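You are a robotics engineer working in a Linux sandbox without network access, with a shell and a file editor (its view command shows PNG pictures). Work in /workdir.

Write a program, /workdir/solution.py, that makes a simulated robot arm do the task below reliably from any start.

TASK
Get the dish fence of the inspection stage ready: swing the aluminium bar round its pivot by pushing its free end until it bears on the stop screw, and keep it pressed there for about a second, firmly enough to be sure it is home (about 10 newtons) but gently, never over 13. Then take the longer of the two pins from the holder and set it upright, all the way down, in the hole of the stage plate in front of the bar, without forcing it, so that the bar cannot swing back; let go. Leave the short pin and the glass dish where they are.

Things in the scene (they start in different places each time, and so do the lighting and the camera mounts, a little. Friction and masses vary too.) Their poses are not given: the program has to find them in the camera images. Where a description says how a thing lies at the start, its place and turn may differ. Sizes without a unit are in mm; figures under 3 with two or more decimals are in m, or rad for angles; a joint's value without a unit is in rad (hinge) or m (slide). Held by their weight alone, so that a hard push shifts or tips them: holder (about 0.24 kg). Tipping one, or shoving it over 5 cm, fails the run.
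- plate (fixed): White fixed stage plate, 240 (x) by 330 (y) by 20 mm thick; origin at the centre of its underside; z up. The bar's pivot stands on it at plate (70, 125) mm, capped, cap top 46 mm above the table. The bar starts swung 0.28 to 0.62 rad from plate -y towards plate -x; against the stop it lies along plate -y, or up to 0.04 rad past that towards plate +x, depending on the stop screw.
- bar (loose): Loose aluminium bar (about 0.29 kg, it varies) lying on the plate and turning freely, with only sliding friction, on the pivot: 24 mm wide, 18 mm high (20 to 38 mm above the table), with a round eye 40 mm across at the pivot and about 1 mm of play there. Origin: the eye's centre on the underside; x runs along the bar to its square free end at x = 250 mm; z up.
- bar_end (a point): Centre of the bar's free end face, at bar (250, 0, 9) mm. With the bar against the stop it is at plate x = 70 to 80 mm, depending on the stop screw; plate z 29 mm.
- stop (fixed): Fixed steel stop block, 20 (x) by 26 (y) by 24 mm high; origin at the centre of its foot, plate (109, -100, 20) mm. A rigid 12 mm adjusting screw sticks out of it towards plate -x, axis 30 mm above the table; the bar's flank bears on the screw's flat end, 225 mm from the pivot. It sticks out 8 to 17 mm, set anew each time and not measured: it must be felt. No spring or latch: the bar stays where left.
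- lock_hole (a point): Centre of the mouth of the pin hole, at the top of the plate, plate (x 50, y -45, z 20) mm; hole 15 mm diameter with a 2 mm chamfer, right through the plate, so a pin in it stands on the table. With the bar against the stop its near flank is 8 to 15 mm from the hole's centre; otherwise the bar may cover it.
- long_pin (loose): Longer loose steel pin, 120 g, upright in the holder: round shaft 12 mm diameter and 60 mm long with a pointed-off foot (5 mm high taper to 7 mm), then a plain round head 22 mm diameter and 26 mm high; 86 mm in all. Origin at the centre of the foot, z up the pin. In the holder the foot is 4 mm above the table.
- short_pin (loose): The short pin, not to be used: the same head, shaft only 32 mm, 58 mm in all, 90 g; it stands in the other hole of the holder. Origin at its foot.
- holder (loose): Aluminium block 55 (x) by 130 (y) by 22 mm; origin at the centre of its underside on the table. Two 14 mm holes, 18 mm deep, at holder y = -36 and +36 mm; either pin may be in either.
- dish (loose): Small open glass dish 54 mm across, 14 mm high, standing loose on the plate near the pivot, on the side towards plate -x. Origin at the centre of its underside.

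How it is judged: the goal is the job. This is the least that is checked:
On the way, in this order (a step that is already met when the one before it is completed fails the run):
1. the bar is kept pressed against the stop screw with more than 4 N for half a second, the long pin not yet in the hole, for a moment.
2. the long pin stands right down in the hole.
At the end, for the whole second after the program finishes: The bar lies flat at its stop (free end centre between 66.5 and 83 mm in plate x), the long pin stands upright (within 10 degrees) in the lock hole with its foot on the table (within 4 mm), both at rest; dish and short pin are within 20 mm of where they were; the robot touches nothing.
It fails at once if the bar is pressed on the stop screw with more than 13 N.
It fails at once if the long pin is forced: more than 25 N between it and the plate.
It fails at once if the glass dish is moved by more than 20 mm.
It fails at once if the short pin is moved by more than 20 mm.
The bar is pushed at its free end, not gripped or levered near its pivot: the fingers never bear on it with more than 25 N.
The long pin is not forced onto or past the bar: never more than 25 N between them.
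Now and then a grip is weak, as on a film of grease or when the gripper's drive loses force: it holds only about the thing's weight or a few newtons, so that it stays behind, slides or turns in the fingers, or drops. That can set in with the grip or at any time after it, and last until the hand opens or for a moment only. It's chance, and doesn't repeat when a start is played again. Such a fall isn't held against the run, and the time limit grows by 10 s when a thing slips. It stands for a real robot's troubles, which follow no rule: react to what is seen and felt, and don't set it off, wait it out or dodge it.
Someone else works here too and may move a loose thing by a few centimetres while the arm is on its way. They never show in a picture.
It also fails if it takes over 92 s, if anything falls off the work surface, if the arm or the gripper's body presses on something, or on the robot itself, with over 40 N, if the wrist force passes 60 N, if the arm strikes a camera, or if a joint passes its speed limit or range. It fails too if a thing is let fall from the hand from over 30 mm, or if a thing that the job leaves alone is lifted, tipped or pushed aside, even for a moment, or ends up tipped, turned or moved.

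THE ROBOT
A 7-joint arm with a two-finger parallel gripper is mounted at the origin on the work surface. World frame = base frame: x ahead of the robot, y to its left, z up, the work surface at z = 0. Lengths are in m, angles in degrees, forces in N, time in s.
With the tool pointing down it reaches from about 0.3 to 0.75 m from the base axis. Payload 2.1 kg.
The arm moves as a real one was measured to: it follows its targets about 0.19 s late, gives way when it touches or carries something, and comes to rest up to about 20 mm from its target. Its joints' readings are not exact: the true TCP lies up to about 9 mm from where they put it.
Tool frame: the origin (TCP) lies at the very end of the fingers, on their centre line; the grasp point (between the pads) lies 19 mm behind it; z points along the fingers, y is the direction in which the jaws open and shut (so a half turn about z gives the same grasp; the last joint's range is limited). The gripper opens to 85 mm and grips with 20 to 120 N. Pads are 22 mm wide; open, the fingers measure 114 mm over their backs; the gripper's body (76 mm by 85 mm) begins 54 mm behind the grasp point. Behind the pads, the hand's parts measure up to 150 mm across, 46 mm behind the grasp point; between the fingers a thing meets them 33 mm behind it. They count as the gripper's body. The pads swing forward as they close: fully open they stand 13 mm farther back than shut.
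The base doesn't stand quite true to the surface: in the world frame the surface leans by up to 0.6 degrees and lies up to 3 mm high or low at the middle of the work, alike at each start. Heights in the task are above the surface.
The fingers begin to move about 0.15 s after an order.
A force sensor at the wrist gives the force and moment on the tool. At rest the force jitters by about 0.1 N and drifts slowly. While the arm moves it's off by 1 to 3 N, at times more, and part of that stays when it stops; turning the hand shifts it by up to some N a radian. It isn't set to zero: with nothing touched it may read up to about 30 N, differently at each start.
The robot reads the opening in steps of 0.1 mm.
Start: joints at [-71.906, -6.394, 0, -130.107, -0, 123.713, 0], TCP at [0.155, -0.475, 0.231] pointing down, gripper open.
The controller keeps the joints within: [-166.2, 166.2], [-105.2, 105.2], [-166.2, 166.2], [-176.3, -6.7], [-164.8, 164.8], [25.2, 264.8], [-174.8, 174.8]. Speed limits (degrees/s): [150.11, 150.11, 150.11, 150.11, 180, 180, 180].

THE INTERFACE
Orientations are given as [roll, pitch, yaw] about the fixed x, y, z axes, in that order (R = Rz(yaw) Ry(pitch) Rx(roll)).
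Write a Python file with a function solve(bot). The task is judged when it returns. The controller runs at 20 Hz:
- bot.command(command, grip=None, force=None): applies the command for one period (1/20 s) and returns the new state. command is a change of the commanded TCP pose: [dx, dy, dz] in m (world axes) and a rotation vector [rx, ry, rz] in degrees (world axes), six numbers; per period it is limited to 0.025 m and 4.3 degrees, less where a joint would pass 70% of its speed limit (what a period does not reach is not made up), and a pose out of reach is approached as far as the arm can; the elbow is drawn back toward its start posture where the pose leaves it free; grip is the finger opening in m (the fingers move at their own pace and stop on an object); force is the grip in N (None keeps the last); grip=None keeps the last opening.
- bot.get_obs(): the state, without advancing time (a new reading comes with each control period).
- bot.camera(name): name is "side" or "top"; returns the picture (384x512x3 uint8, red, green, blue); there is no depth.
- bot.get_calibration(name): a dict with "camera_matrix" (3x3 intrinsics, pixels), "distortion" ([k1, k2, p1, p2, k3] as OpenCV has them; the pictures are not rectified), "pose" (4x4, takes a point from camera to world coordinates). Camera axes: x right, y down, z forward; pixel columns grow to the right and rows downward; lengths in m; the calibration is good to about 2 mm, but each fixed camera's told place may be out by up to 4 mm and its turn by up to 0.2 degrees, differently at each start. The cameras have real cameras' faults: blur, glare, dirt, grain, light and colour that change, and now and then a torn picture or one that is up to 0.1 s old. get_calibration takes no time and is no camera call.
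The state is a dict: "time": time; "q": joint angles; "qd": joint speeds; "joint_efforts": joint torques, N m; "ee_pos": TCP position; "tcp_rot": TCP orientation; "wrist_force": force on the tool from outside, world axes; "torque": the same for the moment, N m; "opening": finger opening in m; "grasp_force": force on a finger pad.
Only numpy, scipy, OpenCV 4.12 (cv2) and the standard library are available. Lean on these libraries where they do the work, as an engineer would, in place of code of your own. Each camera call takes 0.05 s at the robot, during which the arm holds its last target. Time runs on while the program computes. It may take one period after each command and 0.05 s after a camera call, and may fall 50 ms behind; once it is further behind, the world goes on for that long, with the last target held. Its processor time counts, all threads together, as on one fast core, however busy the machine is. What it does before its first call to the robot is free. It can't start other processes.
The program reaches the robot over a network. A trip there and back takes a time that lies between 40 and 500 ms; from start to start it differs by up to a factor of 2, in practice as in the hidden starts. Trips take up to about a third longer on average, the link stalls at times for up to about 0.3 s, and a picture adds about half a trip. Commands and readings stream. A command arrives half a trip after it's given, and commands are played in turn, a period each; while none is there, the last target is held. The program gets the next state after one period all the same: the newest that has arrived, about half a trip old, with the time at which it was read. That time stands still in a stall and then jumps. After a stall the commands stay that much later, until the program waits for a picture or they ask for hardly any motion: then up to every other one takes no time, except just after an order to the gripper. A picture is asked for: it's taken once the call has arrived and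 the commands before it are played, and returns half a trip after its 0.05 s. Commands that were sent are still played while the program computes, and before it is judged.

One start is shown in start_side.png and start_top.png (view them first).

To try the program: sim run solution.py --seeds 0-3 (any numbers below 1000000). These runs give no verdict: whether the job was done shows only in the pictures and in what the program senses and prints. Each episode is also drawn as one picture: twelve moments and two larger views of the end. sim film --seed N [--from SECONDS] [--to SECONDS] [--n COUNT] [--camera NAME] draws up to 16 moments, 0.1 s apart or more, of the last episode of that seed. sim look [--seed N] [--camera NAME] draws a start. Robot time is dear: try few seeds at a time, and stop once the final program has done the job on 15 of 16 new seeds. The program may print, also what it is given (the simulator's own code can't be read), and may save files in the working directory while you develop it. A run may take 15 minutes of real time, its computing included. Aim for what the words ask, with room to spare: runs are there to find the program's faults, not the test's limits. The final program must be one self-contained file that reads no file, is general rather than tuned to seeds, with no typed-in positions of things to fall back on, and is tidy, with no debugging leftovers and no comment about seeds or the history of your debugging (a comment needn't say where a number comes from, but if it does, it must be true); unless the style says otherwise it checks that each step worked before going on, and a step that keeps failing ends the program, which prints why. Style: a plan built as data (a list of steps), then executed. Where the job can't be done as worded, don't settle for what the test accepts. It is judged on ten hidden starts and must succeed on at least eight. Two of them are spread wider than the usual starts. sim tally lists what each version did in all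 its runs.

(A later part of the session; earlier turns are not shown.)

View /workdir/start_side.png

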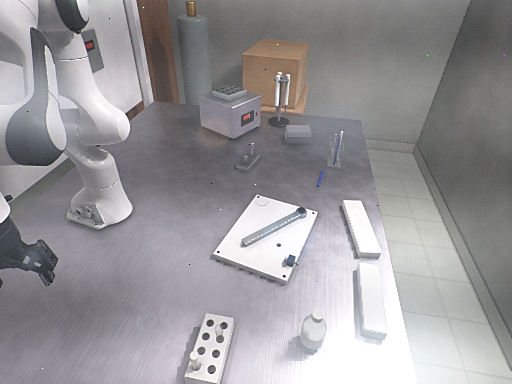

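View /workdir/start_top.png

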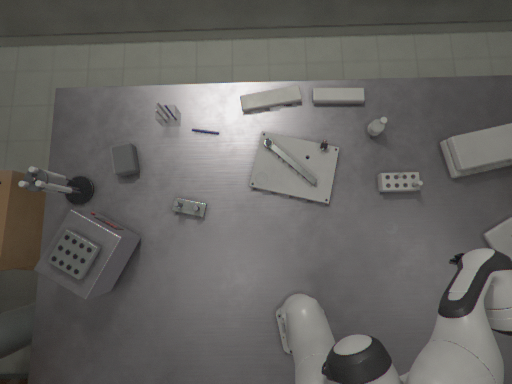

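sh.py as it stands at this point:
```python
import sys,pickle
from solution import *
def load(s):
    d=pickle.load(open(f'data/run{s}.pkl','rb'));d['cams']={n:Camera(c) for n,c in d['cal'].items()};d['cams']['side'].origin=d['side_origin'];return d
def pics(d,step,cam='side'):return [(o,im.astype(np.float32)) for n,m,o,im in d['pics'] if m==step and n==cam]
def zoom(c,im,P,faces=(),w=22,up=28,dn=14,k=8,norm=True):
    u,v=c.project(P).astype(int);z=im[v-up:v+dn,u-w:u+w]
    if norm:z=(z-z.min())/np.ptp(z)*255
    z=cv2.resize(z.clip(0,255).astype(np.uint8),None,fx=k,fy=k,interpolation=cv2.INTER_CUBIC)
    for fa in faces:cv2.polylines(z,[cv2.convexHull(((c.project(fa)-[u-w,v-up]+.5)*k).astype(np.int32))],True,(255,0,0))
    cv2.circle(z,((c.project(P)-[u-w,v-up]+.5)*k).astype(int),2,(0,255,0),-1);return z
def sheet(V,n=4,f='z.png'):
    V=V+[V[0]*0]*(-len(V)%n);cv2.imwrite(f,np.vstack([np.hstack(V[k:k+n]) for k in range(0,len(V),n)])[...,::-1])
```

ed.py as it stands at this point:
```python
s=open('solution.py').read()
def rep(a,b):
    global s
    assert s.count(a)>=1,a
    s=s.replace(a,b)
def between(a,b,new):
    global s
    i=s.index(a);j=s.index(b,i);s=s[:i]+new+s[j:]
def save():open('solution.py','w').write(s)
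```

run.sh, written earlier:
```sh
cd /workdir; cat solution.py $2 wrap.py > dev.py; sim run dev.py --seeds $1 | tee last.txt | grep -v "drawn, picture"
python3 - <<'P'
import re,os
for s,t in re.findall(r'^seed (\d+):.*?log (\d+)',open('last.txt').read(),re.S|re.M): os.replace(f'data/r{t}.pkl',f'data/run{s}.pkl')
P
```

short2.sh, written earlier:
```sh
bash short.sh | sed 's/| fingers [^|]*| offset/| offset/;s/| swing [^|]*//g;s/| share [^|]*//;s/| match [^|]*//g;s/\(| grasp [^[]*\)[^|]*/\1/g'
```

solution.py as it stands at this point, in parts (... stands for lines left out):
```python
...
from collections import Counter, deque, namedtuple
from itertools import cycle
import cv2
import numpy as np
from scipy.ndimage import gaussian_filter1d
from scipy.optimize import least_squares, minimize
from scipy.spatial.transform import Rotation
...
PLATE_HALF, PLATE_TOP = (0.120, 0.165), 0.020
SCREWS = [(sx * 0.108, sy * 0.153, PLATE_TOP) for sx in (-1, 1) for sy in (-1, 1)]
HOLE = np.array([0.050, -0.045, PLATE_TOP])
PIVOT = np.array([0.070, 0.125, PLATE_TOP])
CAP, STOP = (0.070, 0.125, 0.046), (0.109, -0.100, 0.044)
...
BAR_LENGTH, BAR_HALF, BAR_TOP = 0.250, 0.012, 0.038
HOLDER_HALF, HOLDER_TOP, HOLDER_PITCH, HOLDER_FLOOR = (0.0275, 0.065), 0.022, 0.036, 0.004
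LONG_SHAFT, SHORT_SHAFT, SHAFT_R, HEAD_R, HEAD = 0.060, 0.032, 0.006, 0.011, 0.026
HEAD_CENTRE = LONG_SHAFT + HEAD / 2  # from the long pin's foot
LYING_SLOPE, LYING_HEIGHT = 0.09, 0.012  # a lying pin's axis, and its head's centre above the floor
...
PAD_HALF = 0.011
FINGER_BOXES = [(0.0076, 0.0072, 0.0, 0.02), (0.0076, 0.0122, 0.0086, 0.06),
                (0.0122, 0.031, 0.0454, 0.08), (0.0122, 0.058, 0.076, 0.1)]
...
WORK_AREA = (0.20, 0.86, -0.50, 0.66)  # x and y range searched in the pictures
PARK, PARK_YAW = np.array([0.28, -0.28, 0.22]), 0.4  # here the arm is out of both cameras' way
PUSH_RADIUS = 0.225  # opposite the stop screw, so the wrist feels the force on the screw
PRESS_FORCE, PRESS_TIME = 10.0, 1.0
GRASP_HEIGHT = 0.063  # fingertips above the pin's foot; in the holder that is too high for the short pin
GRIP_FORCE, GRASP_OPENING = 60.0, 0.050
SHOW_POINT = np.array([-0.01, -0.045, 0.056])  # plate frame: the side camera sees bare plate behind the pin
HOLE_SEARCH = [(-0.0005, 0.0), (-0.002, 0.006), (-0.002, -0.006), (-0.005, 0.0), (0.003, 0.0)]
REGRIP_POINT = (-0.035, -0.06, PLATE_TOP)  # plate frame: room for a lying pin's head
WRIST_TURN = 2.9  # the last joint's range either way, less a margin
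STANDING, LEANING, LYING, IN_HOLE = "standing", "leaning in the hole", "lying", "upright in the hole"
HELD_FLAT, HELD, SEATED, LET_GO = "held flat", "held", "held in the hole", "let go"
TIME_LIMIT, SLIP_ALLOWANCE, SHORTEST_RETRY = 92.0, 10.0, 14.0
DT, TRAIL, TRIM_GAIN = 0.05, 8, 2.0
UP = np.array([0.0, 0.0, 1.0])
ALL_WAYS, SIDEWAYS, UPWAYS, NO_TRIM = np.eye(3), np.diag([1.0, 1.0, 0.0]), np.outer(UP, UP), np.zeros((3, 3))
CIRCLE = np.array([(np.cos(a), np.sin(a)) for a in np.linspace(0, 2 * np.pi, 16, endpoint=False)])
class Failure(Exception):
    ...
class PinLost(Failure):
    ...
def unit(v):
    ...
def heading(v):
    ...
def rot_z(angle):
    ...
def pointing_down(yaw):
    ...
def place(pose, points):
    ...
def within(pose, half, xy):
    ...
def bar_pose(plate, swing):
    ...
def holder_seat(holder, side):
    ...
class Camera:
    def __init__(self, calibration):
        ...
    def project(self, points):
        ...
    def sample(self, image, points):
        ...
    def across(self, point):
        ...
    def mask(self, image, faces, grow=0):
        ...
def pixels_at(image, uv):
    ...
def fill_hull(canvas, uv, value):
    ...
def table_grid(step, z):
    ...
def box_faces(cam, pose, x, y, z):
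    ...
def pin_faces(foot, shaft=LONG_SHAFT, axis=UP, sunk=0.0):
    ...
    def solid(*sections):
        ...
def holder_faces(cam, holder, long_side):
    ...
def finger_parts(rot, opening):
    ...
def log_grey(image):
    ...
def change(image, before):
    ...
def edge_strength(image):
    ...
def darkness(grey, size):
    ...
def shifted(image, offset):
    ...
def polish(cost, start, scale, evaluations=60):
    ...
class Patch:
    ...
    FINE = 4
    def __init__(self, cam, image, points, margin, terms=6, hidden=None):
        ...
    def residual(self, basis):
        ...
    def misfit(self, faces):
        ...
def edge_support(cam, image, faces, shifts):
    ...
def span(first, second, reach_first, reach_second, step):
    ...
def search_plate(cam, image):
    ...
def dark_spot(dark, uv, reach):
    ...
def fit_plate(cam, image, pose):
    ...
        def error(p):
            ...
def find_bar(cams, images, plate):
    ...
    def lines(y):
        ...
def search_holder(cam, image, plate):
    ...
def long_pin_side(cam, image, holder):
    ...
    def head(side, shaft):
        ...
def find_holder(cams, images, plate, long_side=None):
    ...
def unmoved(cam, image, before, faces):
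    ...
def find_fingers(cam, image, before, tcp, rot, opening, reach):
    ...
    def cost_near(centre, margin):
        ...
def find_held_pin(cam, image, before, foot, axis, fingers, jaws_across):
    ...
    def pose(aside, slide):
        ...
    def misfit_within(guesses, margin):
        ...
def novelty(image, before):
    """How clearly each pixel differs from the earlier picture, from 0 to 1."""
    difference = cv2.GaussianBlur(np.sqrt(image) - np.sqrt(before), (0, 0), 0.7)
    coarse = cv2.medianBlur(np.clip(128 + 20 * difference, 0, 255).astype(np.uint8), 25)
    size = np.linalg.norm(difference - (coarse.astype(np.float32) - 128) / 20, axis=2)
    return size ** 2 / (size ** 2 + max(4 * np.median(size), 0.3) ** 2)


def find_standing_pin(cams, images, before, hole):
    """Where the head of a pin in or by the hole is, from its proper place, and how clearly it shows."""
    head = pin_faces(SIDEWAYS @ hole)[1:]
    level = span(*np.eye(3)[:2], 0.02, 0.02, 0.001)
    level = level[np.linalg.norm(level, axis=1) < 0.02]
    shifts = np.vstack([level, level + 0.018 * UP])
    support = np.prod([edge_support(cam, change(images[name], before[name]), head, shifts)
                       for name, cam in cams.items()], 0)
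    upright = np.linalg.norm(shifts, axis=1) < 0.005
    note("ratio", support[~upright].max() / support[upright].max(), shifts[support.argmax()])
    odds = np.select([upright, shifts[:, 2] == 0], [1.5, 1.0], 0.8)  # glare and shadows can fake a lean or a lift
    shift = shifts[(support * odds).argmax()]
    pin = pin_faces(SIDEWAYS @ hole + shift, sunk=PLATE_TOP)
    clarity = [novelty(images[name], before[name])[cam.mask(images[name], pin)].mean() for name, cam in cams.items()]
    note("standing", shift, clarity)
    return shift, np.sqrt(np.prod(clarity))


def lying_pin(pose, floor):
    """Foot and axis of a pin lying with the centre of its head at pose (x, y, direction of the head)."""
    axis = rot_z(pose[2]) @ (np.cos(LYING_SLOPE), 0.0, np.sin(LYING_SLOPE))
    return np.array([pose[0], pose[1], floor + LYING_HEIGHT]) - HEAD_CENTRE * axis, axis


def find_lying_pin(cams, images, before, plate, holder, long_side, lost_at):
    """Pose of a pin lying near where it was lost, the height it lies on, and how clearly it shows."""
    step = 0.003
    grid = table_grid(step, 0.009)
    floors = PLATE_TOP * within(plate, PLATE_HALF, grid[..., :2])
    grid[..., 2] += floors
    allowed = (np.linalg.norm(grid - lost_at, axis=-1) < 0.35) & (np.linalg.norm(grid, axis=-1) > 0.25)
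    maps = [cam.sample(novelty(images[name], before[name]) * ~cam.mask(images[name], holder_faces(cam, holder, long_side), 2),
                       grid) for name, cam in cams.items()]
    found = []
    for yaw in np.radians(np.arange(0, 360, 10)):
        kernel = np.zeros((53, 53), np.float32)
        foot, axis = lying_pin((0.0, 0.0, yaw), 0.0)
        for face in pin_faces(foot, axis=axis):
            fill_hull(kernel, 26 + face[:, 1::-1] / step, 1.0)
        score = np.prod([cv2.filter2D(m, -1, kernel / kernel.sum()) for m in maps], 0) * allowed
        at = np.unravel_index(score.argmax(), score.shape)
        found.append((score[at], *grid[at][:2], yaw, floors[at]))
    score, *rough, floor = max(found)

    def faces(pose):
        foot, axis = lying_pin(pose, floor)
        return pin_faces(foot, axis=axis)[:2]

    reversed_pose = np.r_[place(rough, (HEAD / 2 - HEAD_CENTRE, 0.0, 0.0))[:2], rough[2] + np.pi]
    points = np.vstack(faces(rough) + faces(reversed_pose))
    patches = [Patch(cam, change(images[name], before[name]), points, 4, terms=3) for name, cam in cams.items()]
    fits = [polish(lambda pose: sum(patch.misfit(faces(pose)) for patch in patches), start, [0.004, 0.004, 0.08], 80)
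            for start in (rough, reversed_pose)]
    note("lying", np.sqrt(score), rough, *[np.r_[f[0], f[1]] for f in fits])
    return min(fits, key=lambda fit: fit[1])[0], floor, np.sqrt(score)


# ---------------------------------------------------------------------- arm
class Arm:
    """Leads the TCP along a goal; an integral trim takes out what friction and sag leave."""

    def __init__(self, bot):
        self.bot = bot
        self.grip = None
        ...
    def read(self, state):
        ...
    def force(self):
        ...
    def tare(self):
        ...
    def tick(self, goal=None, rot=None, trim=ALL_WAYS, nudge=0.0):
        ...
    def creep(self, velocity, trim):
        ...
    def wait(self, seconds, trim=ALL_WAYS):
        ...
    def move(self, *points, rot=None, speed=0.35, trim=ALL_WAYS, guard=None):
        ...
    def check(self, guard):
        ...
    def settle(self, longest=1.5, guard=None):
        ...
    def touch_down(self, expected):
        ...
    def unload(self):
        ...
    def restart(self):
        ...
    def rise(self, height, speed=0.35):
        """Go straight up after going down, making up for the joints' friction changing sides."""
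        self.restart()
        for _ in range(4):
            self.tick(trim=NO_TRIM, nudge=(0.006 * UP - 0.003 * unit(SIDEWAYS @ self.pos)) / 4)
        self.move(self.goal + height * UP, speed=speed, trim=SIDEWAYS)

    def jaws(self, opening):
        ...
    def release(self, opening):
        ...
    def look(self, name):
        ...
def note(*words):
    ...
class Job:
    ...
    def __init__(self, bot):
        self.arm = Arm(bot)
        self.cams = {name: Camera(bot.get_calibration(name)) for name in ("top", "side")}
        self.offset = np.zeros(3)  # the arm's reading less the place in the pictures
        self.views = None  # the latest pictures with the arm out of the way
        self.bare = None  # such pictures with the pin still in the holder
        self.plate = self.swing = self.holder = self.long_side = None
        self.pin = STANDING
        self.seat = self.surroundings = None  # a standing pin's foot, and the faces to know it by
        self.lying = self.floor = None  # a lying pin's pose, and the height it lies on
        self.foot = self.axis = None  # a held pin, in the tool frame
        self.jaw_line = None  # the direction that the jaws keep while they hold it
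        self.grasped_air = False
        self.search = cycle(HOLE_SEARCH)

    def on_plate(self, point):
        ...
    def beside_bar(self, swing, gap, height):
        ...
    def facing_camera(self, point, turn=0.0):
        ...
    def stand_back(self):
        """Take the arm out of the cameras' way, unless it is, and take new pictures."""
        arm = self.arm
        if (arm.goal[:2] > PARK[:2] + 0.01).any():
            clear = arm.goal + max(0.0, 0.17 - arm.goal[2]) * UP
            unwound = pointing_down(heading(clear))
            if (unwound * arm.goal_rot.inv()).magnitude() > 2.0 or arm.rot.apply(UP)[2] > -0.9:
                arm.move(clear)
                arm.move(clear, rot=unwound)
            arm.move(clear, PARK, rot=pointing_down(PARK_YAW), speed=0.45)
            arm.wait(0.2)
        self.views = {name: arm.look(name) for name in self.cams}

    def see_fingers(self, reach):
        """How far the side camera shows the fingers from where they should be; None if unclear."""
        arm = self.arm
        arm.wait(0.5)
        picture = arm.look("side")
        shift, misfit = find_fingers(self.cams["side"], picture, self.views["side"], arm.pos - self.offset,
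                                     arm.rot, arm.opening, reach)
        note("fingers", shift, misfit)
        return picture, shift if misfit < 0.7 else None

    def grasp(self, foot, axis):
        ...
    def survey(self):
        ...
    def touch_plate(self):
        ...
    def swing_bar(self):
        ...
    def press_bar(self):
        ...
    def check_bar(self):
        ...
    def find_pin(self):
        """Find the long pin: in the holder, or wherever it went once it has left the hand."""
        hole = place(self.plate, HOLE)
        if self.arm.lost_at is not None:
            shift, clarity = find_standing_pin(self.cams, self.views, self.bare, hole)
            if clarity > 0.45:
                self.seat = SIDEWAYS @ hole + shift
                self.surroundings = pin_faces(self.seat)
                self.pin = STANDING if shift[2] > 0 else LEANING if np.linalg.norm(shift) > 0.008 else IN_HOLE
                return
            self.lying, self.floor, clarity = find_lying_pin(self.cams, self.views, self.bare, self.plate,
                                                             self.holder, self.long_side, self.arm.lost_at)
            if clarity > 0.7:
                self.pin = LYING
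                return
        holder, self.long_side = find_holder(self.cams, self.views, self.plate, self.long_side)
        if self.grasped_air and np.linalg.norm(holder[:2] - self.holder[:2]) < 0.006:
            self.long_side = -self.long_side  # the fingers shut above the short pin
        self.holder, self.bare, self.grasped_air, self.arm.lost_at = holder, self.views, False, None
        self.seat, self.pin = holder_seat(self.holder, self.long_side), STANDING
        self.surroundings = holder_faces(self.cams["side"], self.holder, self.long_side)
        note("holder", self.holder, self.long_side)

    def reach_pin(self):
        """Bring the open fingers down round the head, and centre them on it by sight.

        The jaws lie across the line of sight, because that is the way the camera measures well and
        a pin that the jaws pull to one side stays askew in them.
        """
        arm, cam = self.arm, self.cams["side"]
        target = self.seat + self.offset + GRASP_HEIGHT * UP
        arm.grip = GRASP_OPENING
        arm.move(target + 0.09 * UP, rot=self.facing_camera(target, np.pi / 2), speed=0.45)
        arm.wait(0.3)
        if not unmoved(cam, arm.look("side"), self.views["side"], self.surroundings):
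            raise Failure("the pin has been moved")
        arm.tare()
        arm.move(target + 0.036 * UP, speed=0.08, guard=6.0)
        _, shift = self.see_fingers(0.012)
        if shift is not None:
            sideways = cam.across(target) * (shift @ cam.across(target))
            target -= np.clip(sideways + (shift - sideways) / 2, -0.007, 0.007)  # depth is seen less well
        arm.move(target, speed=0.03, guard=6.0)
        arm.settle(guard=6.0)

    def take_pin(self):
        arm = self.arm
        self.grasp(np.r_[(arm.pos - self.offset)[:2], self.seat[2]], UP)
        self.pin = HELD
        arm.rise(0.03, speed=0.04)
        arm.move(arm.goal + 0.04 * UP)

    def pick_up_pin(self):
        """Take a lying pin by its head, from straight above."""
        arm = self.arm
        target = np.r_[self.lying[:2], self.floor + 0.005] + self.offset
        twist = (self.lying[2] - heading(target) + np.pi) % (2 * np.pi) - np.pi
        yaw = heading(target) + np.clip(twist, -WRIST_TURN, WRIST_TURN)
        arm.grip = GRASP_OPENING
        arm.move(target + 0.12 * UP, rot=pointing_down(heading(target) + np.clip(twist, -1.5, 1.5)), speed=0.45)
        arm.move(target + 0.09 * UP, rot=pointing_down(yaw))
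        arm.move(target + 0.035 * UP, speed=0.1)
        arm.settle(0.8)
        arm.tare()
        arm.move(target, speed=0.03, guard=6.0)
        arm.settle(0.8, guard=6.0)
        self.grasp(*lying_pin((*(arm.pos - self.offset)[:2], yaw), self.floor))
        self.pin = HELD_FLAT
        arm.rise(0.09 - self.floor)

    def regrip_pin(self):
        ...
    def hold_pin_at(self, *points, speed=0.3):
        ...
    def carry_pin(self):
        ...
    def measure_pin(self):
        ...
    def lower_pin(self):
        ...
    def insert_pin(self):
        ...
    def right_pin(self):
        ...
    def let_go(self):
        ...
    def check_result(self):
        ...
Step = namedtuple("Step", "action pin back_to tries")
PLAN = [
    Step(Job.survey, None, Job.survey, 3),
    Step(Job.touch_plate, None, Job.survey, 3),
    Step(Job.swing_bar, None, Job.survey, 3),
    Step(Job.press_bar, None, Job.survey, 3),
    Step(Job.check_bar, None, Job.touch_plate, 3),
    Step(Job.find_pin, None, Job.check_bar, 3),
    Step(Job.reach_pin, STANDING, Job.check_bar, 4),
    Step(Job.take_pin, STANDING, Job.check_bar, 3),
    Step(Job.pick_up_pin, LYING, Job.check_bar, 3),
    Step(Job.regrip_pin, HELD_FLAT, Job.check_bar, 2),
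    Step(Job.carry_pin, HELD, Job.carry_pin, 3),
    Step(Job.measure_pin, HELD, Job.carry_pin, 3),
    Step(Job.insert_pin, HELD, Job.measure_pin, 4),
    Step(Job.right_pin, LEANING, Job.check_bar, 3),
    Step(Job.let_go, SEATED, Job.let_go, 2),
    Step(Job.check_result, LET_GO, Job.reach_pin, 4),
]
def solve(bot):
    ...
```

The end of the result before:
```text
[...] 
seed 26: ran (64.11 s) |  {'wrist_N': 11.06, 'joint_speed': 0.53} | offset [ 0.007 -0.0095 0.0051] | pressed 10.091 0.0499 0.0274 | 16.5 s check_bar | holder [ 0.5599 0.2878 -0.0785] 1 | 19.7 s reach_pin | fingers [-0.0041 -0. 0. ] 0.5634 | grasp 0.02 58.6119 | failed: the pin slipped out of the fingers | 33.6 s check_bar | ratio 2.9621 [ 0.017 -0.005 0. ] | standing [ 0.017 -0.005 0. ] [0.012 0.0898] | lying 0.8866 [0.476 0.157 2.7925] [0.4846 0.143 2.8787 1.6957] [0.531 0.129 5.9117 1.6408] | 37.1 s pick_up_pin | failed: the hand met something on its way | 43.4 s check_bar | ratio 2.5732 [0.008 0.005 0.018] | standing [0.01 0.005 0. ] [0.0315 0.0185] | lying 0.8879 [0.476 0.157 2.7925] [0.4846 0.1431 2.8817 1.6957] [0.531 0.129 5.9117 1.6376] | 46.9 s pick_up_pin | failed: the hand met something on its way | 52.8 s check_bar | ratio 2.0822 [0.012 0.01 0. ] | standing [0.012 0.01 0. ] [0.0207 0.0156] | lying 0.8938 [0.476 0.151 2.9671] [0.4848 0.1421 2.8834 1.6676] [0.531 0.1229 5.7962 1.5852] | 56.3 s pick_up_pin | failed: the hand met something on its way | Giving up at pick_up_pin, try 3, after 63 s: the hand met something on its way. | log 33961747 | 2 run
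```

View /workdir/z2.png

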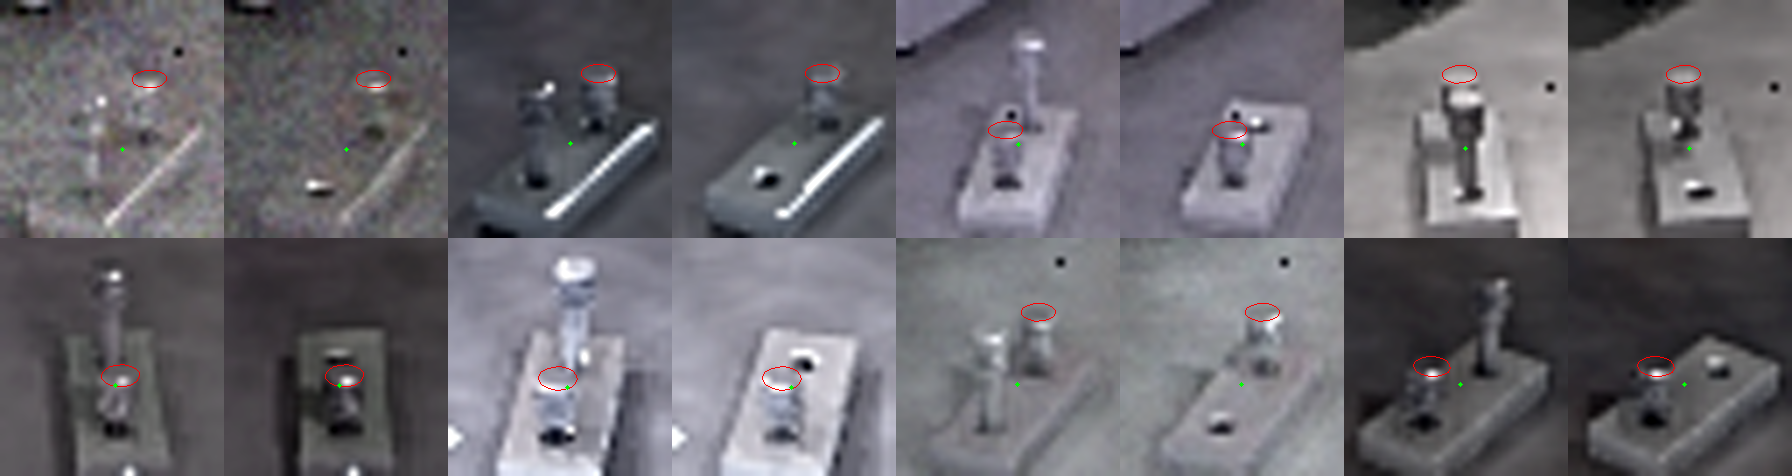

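```bash
cd /workdir; cat > t13.py <<'E'
from sh import *
def med(P):return np.median([p[1] for p in P],0).astype(np.float32)
V=[]
for s in sys.argv[1:]:
    d=load(s);j=d['job'];cams={n:d['cams'][n] for n in('top','side')}
    B={n:med(pics(d,'check_bar',n)[:3]) for n in cams};A={n:med(pics(d,'check_bar',n)[3:6]) for n in cams}
    p,fl,c=find_lying_pin(cams,A,B,j['plate'],j['holder'],j['long_side'],np.r_[j['lying'][:2],.1]);f,a=lying_pin(p,fl)
    for n in cams:V+=[zoom(cams[n],A[n],f+.04*a,w=22,up=20,dn=20),zoom(cams[n],change(A[n],B[n]),f+.04*a,pin_faces(f,axis=a)[:2],w=22,up=20,dn=20)]
sheet(V,4)
E
python3 t13.py 18 26; sim film --seed 25 --from 36 --to 80 --n 16
```

View /workdir/z.png

```text
       lying 0.9754 [0.56   0.058  5.4105] [0.5577 0.0594 5.3493 1.1939] [0.5247 0.1011 8.4644 1.3519]
       lying 0.8866 [0.476  0.157  2.7925] [0.4846 0.143  2.8787 1.6957] [0.531  0.129  5.9117 1.6408]
picture: /workdir/pics/part_1_25.png
```

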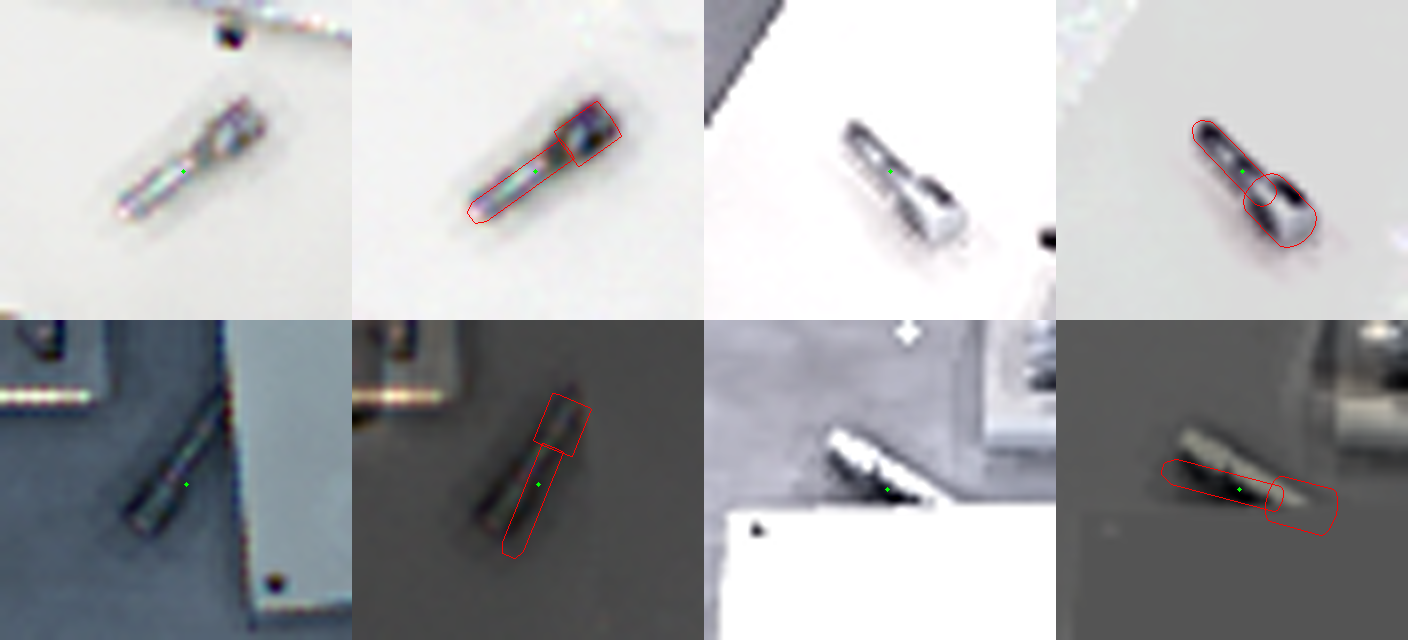

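```bash
cd /workdir; python3 - <<'E'
from ed import *
between("    score, *rough, floor = max(found)","# ---------------------------------------------------------------------- arm",'''    score, *rough, floor = max(found)
    middle = place(rough, ((HEAD - LONG_SHAFT) / 2 - HEAD / 2 + 0.0, 0.0, 0.0)) if False else place(rough, (-0.03, 0.0, 0.0))
    ratios = {name: change(images[name], before[name]) for name in cams}
    shifts, fits = span(*rot_z(rough[2]).T[:2], 0.021, 0.012, 0.0015), []
    for yaw in rough[2] + np.radians(np.add.outer((0, 180), np.arange(-24, 25, 4))).ravel():
        head = place((*middle[:2], yaw), (0.03, 0.0, 0.0))
        foot, axis = lying_pin((*head[:2], yaw), floor)
        support = np.prod([edge_support(cam, ratios[name], pin_faces(foot, axis=axis)[:2], shifts)
                           for name, cam in cams.items()], 0)
        fits.append((support.max(), *(head + shifts[support.argmax()])[:2], yaw))
    note("lying", np.sqrt(score), rough, max(fits[:13]), max(fits[13:]))
    return np.array(max(fits)[1:]), floor, np.sqrt(score)


''')
rep("place(rough, ((HEAD - LONG_SHAFT) / 2 - HEAD / 2 + 0.0, 0.0, 0.0)) if False else ","")
between("def find_standing_pin","def lying_pin",'''def find_head(cams, images, seat, reach, lifts=(0.0,)):
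    """How far the head of a pin in a hole is from where it would be, upright with its foot at seat."""
    level = span(*np.eye(3)[:2], reach, reach, 0.001)
    level = level[np.linalg.norm(level, axis=1) < reach]
    shifts = np.vstack([level + lift * UP for lift in lifts])
    support = np.prod([edge_support(cam, images[name], pin_faces(seat)[1:], shifts) for name, cam in cams.items()], 0)
    upright = np.linalg.norm(shifts, axis=1) < 0.005
    odds = np.select([upright, shifts[:, 2] == 0], [1.5, 1.0], 0.8)  # glare and shadows can fake a lean or a lift
    note("ratio", support[~upright].max() / support[upright].max(), shifts[support.argmax()])
    return shifts[(support * odds).argmax()]


def find_standing_pin(cams, images, before, hole):
    """How far the head of a pin in or by the lock hole is from its proper place, and how clearly it shows."""
    seat = SIDEWAYS @ hole
    shift = find_head(cams, {name: change(images[name], before[name]) for name in cams}, seat, 0.02, (0.0, 0.018))
    pin = pin_faces(seat + shift, sunk=PLATE_TOP)
    clarity = [novelty(images[name], before[name])[cam.mask(images[name], pin)].mean() for name, cam in cams.items()]
    note("standing", shift, clarity)
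    return shift, min(clarity)


''')
rep("clarity > 0.45","clarity > 0.4")
rep("0.003 * unit(SIDEWAYS @ self.pos)","0.0065 * unit(SIDEWAYS @ self.pos)")
rep('''        self.surroundings = holder_faces(self.cams["side"], self.holder, self.long_side)
''','''        self.surroundings = holder_faces(self.cams["side"], self.holder, self.long_side)
        if self.handled:
            lean = find_head(self.cams, self.views, self.seat, 0.015)
            self.lean = lean * (np.linalg.norm(lean) > 0.005)
''')
rep("        self.grasped_air = False\n","        self.lean = np.zeros(3)  # how far a standing pin's head is off the upright\n        self.handled = self.grasped_air = False\n")
rep('''        arm = self.arm
        for _ in range(2):
            arm.jaws(0.0)''','''        arm, self.handled = self.arm, True
        for _ in range(2):
            arm.jaws(0.0)''')
rep('''        hole = place(self.plate, HOLE)
        if self.arm.lost_at''','''        hole, self.lean = place(self.plate, HOLE), np.zeros(3)
        if self.arm.lost_at''')
rep('''        target = self.seat + self.offset + GRASP_HEIGHT * UP
''','''        self.lean -= cam.across(self.seat) * (self.lean @ cam.across(self.seat))  # that part the jaws put right
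        target = self.seat + self.lean + self.offset + GRASP_HEIGHT * UP
''')
rep("self.grasp(np.r_[(arm.pos - self.offset)[:2], self.seat[2]], UP)","self.grasp(np.r_[(arm.pos - self.offset - self.lean)[:2], self.seat[2]], unit(self.lean + HEAD_CENTRE * UP))")
rep("        arm.grip = GRASP_OPENING\n        arm.move(target + 0.12 * UP","        arm.grip = 0.042\n        arm.move(target + 0.12 * UP")
save()
E
python3 t13.py 18 26;  bash run.sh 20,22 x8.py | bash short2.sh; bash run.sh 25,24 x9.py | bash short2.sh
```

View /workdir/z.png

```text
       lying 0.9754 [0.56   0.058  5.4105] [0.3819 0.5585 0.0588 5.3407] [0.289  0.5277 0.0971 8.6917]
       lying 0.8866 [0.476  0.157  2.7925] [0.3458 0.4868 0.1629 2.5831] [0.3393 0.5351 0.1299 5.6549]


seed 20: stopped at 92.01 s: out of time (92.01 s) |  {'wrist_N': 11.1, 'joint_speed': 0.38} | offset [ 0.0023 -0.0044 0.0044] | pressed 9.8796 0.0484 0.0271 | 17.4 s check_bar | holder [ 0.3733 0.4226 -0.1412] 1 | 20.5 s reach_pin | fingers [-0.003 -0.0072 0. ] 0.4378 | grasp 0.02 58.7224 | failed: the pin slipped out of the fingers | 33.0 s check_bar | ratio 1.1524 [-0.001 0.009 0. ] | standing [0. 0.004 0. ] [0.2567 0.6356] | lying 0.4183 [0.425 0.328 2.618] [0.0417 0.4109 0.3271 2.4784] [0.0377 0.468 0.2917 5.8294] | ratio 1.1688 [-0.001 -0.007 0. ] | holder [ 0.3716 0.4213 -0.1664] 1 | 37.0 s reach_pin | fingers [-0.0041 -0.0057 0. ] 0.3763 | grasp 0.02 58.5282 | fingers [ 0.0009 -0.0016 0. ] 0.429 | held 0.0015 0.0011 0.2749 | 54.6 s insert_pin | down [ 0.0001 -0.0006 -0.0177] [-0.3326 -0.7884 3.8595] | 65.8 s check_result | ratio 1.646 [ 0. -0.016 0. ] | standing [ 0. -0.016 0. ] [0.5869 0.8172] | failed: the pin does not stand upright and right down in the hole | 68.7 s right_pin | cage [ 0.0012 -0. 0. ] | 79.3 s check_result | ratio 2.0759 [ 0.012 -0.009 0. ] | standing [ 0.012 -0.009 0. ] [0.836 0.7777] | failed: the pin does not stand upright and right down in the hole | 82.2 s right_pin | cage [0.0014 0. 0. ] |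 89.9 s let_go

seed 22: stopped at 92.01 s: out of time (92.01 s) |  {'wrist_N': 11.16, 'joint_speed': 0.5} | offset [ 0.0026 -0.0047 0.0053] | pressed 10.2142 0.0532 0.0262 | 17.6 s check_bar | holder [ 0.462 0.389 -0.3726] -1 | 20.2 s reach_pin | fingers [-0.0052 0.0015 0. ] 0.4845 | grasp 0.0198 58.5814 | failed: the pin slipped out of the fingers | 32.8 s check_bar | ratio 1.1353 [-0.004 0.005 0. ] | standing [-0.003 -0.002 0. ] [0.3142 0.0712] | lying 0.4243 [0.38 0.307 4.3633] [0.1332 0.3933 0.3085 4.3633] [0.1389 0.4218 0.3569 7.1558] | ratio 0.965 [-0.003 0. 0. ] | holder [ 0.4633 0.3886 -0.3955] -1 | 36.4 s reach_pin | fingers [-0.0032 0.0045 0. ] 0.3645 | grasp 0.0194 58.6444 | fingers [0.0013 0.0006 0. ] 0.541 | held 0.0016 -0.0033 0.2731 | 53.6 s insert_pin | down [-0.0002 -0.0029 -0.0174] [-0.2348 -1.5361 4.0347] | 64.7 s check_result | ratio 1.9904 [0.009 0.014 0. ] | standing [0.009 0.014 0. ] [0.746 0.8681] | failed: the pin does not stand upright and right down in the hole | 70.4 s right_pin | cage [ 0.002 -0.0006 -0.0008] | 80.7 s check_result | ratio 2.2039 [ 0.015 -0.009 0. ] | standing [ 0.015 -0.009 0. ] [0.8535 0.9005] | failed: the pin does not stand upright and right down in the hole | 83.3 s right_pin | cage [ 0.0013 -0.0006 0.0001] | 2 run

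seed 25: stopped at 92.01 s: out of time (92.01 s) |  {'wrist_N': 11.1, 'joint_speed': 0.71} | offset [ 0.0067 -0.0066 0.0046] | pressed 9.9296 0.051 0.0269 | 18.1 s check_bar | holder [0.4879 0.3072 0.2235] 1 | 20.9 s reach_pin | fingers [-0.0013 0.003 0. ] 0.4516 | grasp 0.02 58.6825 | failed: the pin slipped out of the fingers | 34.4 s check_bar | ratio 1.2536 [0.011 0.016 0. ] | standing [ 0.002 -0.004 0. ] [0.0455 0.1788] | lying 0.7982 [0.473 0.202 1.3963] [0.629 0.4754 0.2122 1.3265] [0.5713 0.465 0.1532 4.6077] | 37.7 s pick_up_pin | grasp 0.0198 58.0679 | 47.2 s regrip_pin | grasp 0.0234 50.2439 | fingers [ 0.0008 -0.0055 0. ] 0.32 | held -0.0087 0.024 0.8216 | 64.1 s insert_pin | down [ 0.0068 -0.0028 -0.0271] [-3.1075 1.9149 9.826 ] | 76.5 s check_result | ratio 2.0131 [0.017 0.01 0.018] | standing [0.011 0.016 0. ] [0.1161 0.4238] | lying 0.9258 [ 0.434 -0.128 2.2689] [ 0.6368 0.4421 -0.133 2.2689] [ 0.5551 0.4766 -0.1802 5.4803] | failed: the pin does not stand upright and right down in the hole | 80.4 s pick_up_pin | grasp 0.0197 58.6859 | 90.0 s regrip_pin

seed 24: stopped at 92.01 s: out of time (92.01 s) |  {'wrist_N': 11.72, 'joint_speed': 0.56} | offset [ 0.0064 -0.012 0.0042] | pressed 9.799 0.0478 0.0272 | 16.4 s check_bar | holder [0.3809 0.414 0.2841] -1 | 19.0 s reach_pin | fingers [-0.0025 -0.003 0. ] 0.333 | grasp 0.02 58.7162 | failed: the pin slipped out of the fingers | 32.7 s check_bar | ratio 1.2131 [0.008 0.001 0. ] | standing [ 0.004 -0.002 0. ] [0.0499 0.1035] | lying 0.9728 [0.482 0.316 0.8727] [0.5633 0.4867 0.3058 0.733 ] [0.5176 0.4487 0.2637 4.0841] | 36.1 s pick_up_pin | grasp 0.0205 56.306 | 45.2 s regrip_pin | grasp 0.0237 51.6563 | fingers [ 0.0069 -0.012 0. ] 0.3903 | held -0.007 0.0252 0.3205 | 62.0 s insert_pin | down [ 0.0012 -0.0024 -0.0287] [-2.4218 0.1232 3.9024] | 73.8 s check_result | ratio 1.2205 [0.009 0.002 0. ] | standing [0.004 0.002 0. ] [0.0395 0.048 ] | lying 0.9708 [ 0.416 -0.017 2.2689] [ 0.6121 0.419 -0.0126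 2.1991] [ 0.5717 0.4499 -0.0551 5.4105] | failed: the pin does not stand upright and right down in the hole | 77.5 s pick_up_pin | grasp 0.0197 58.0799 | 86.5 s regrip_pin | 2 run
```

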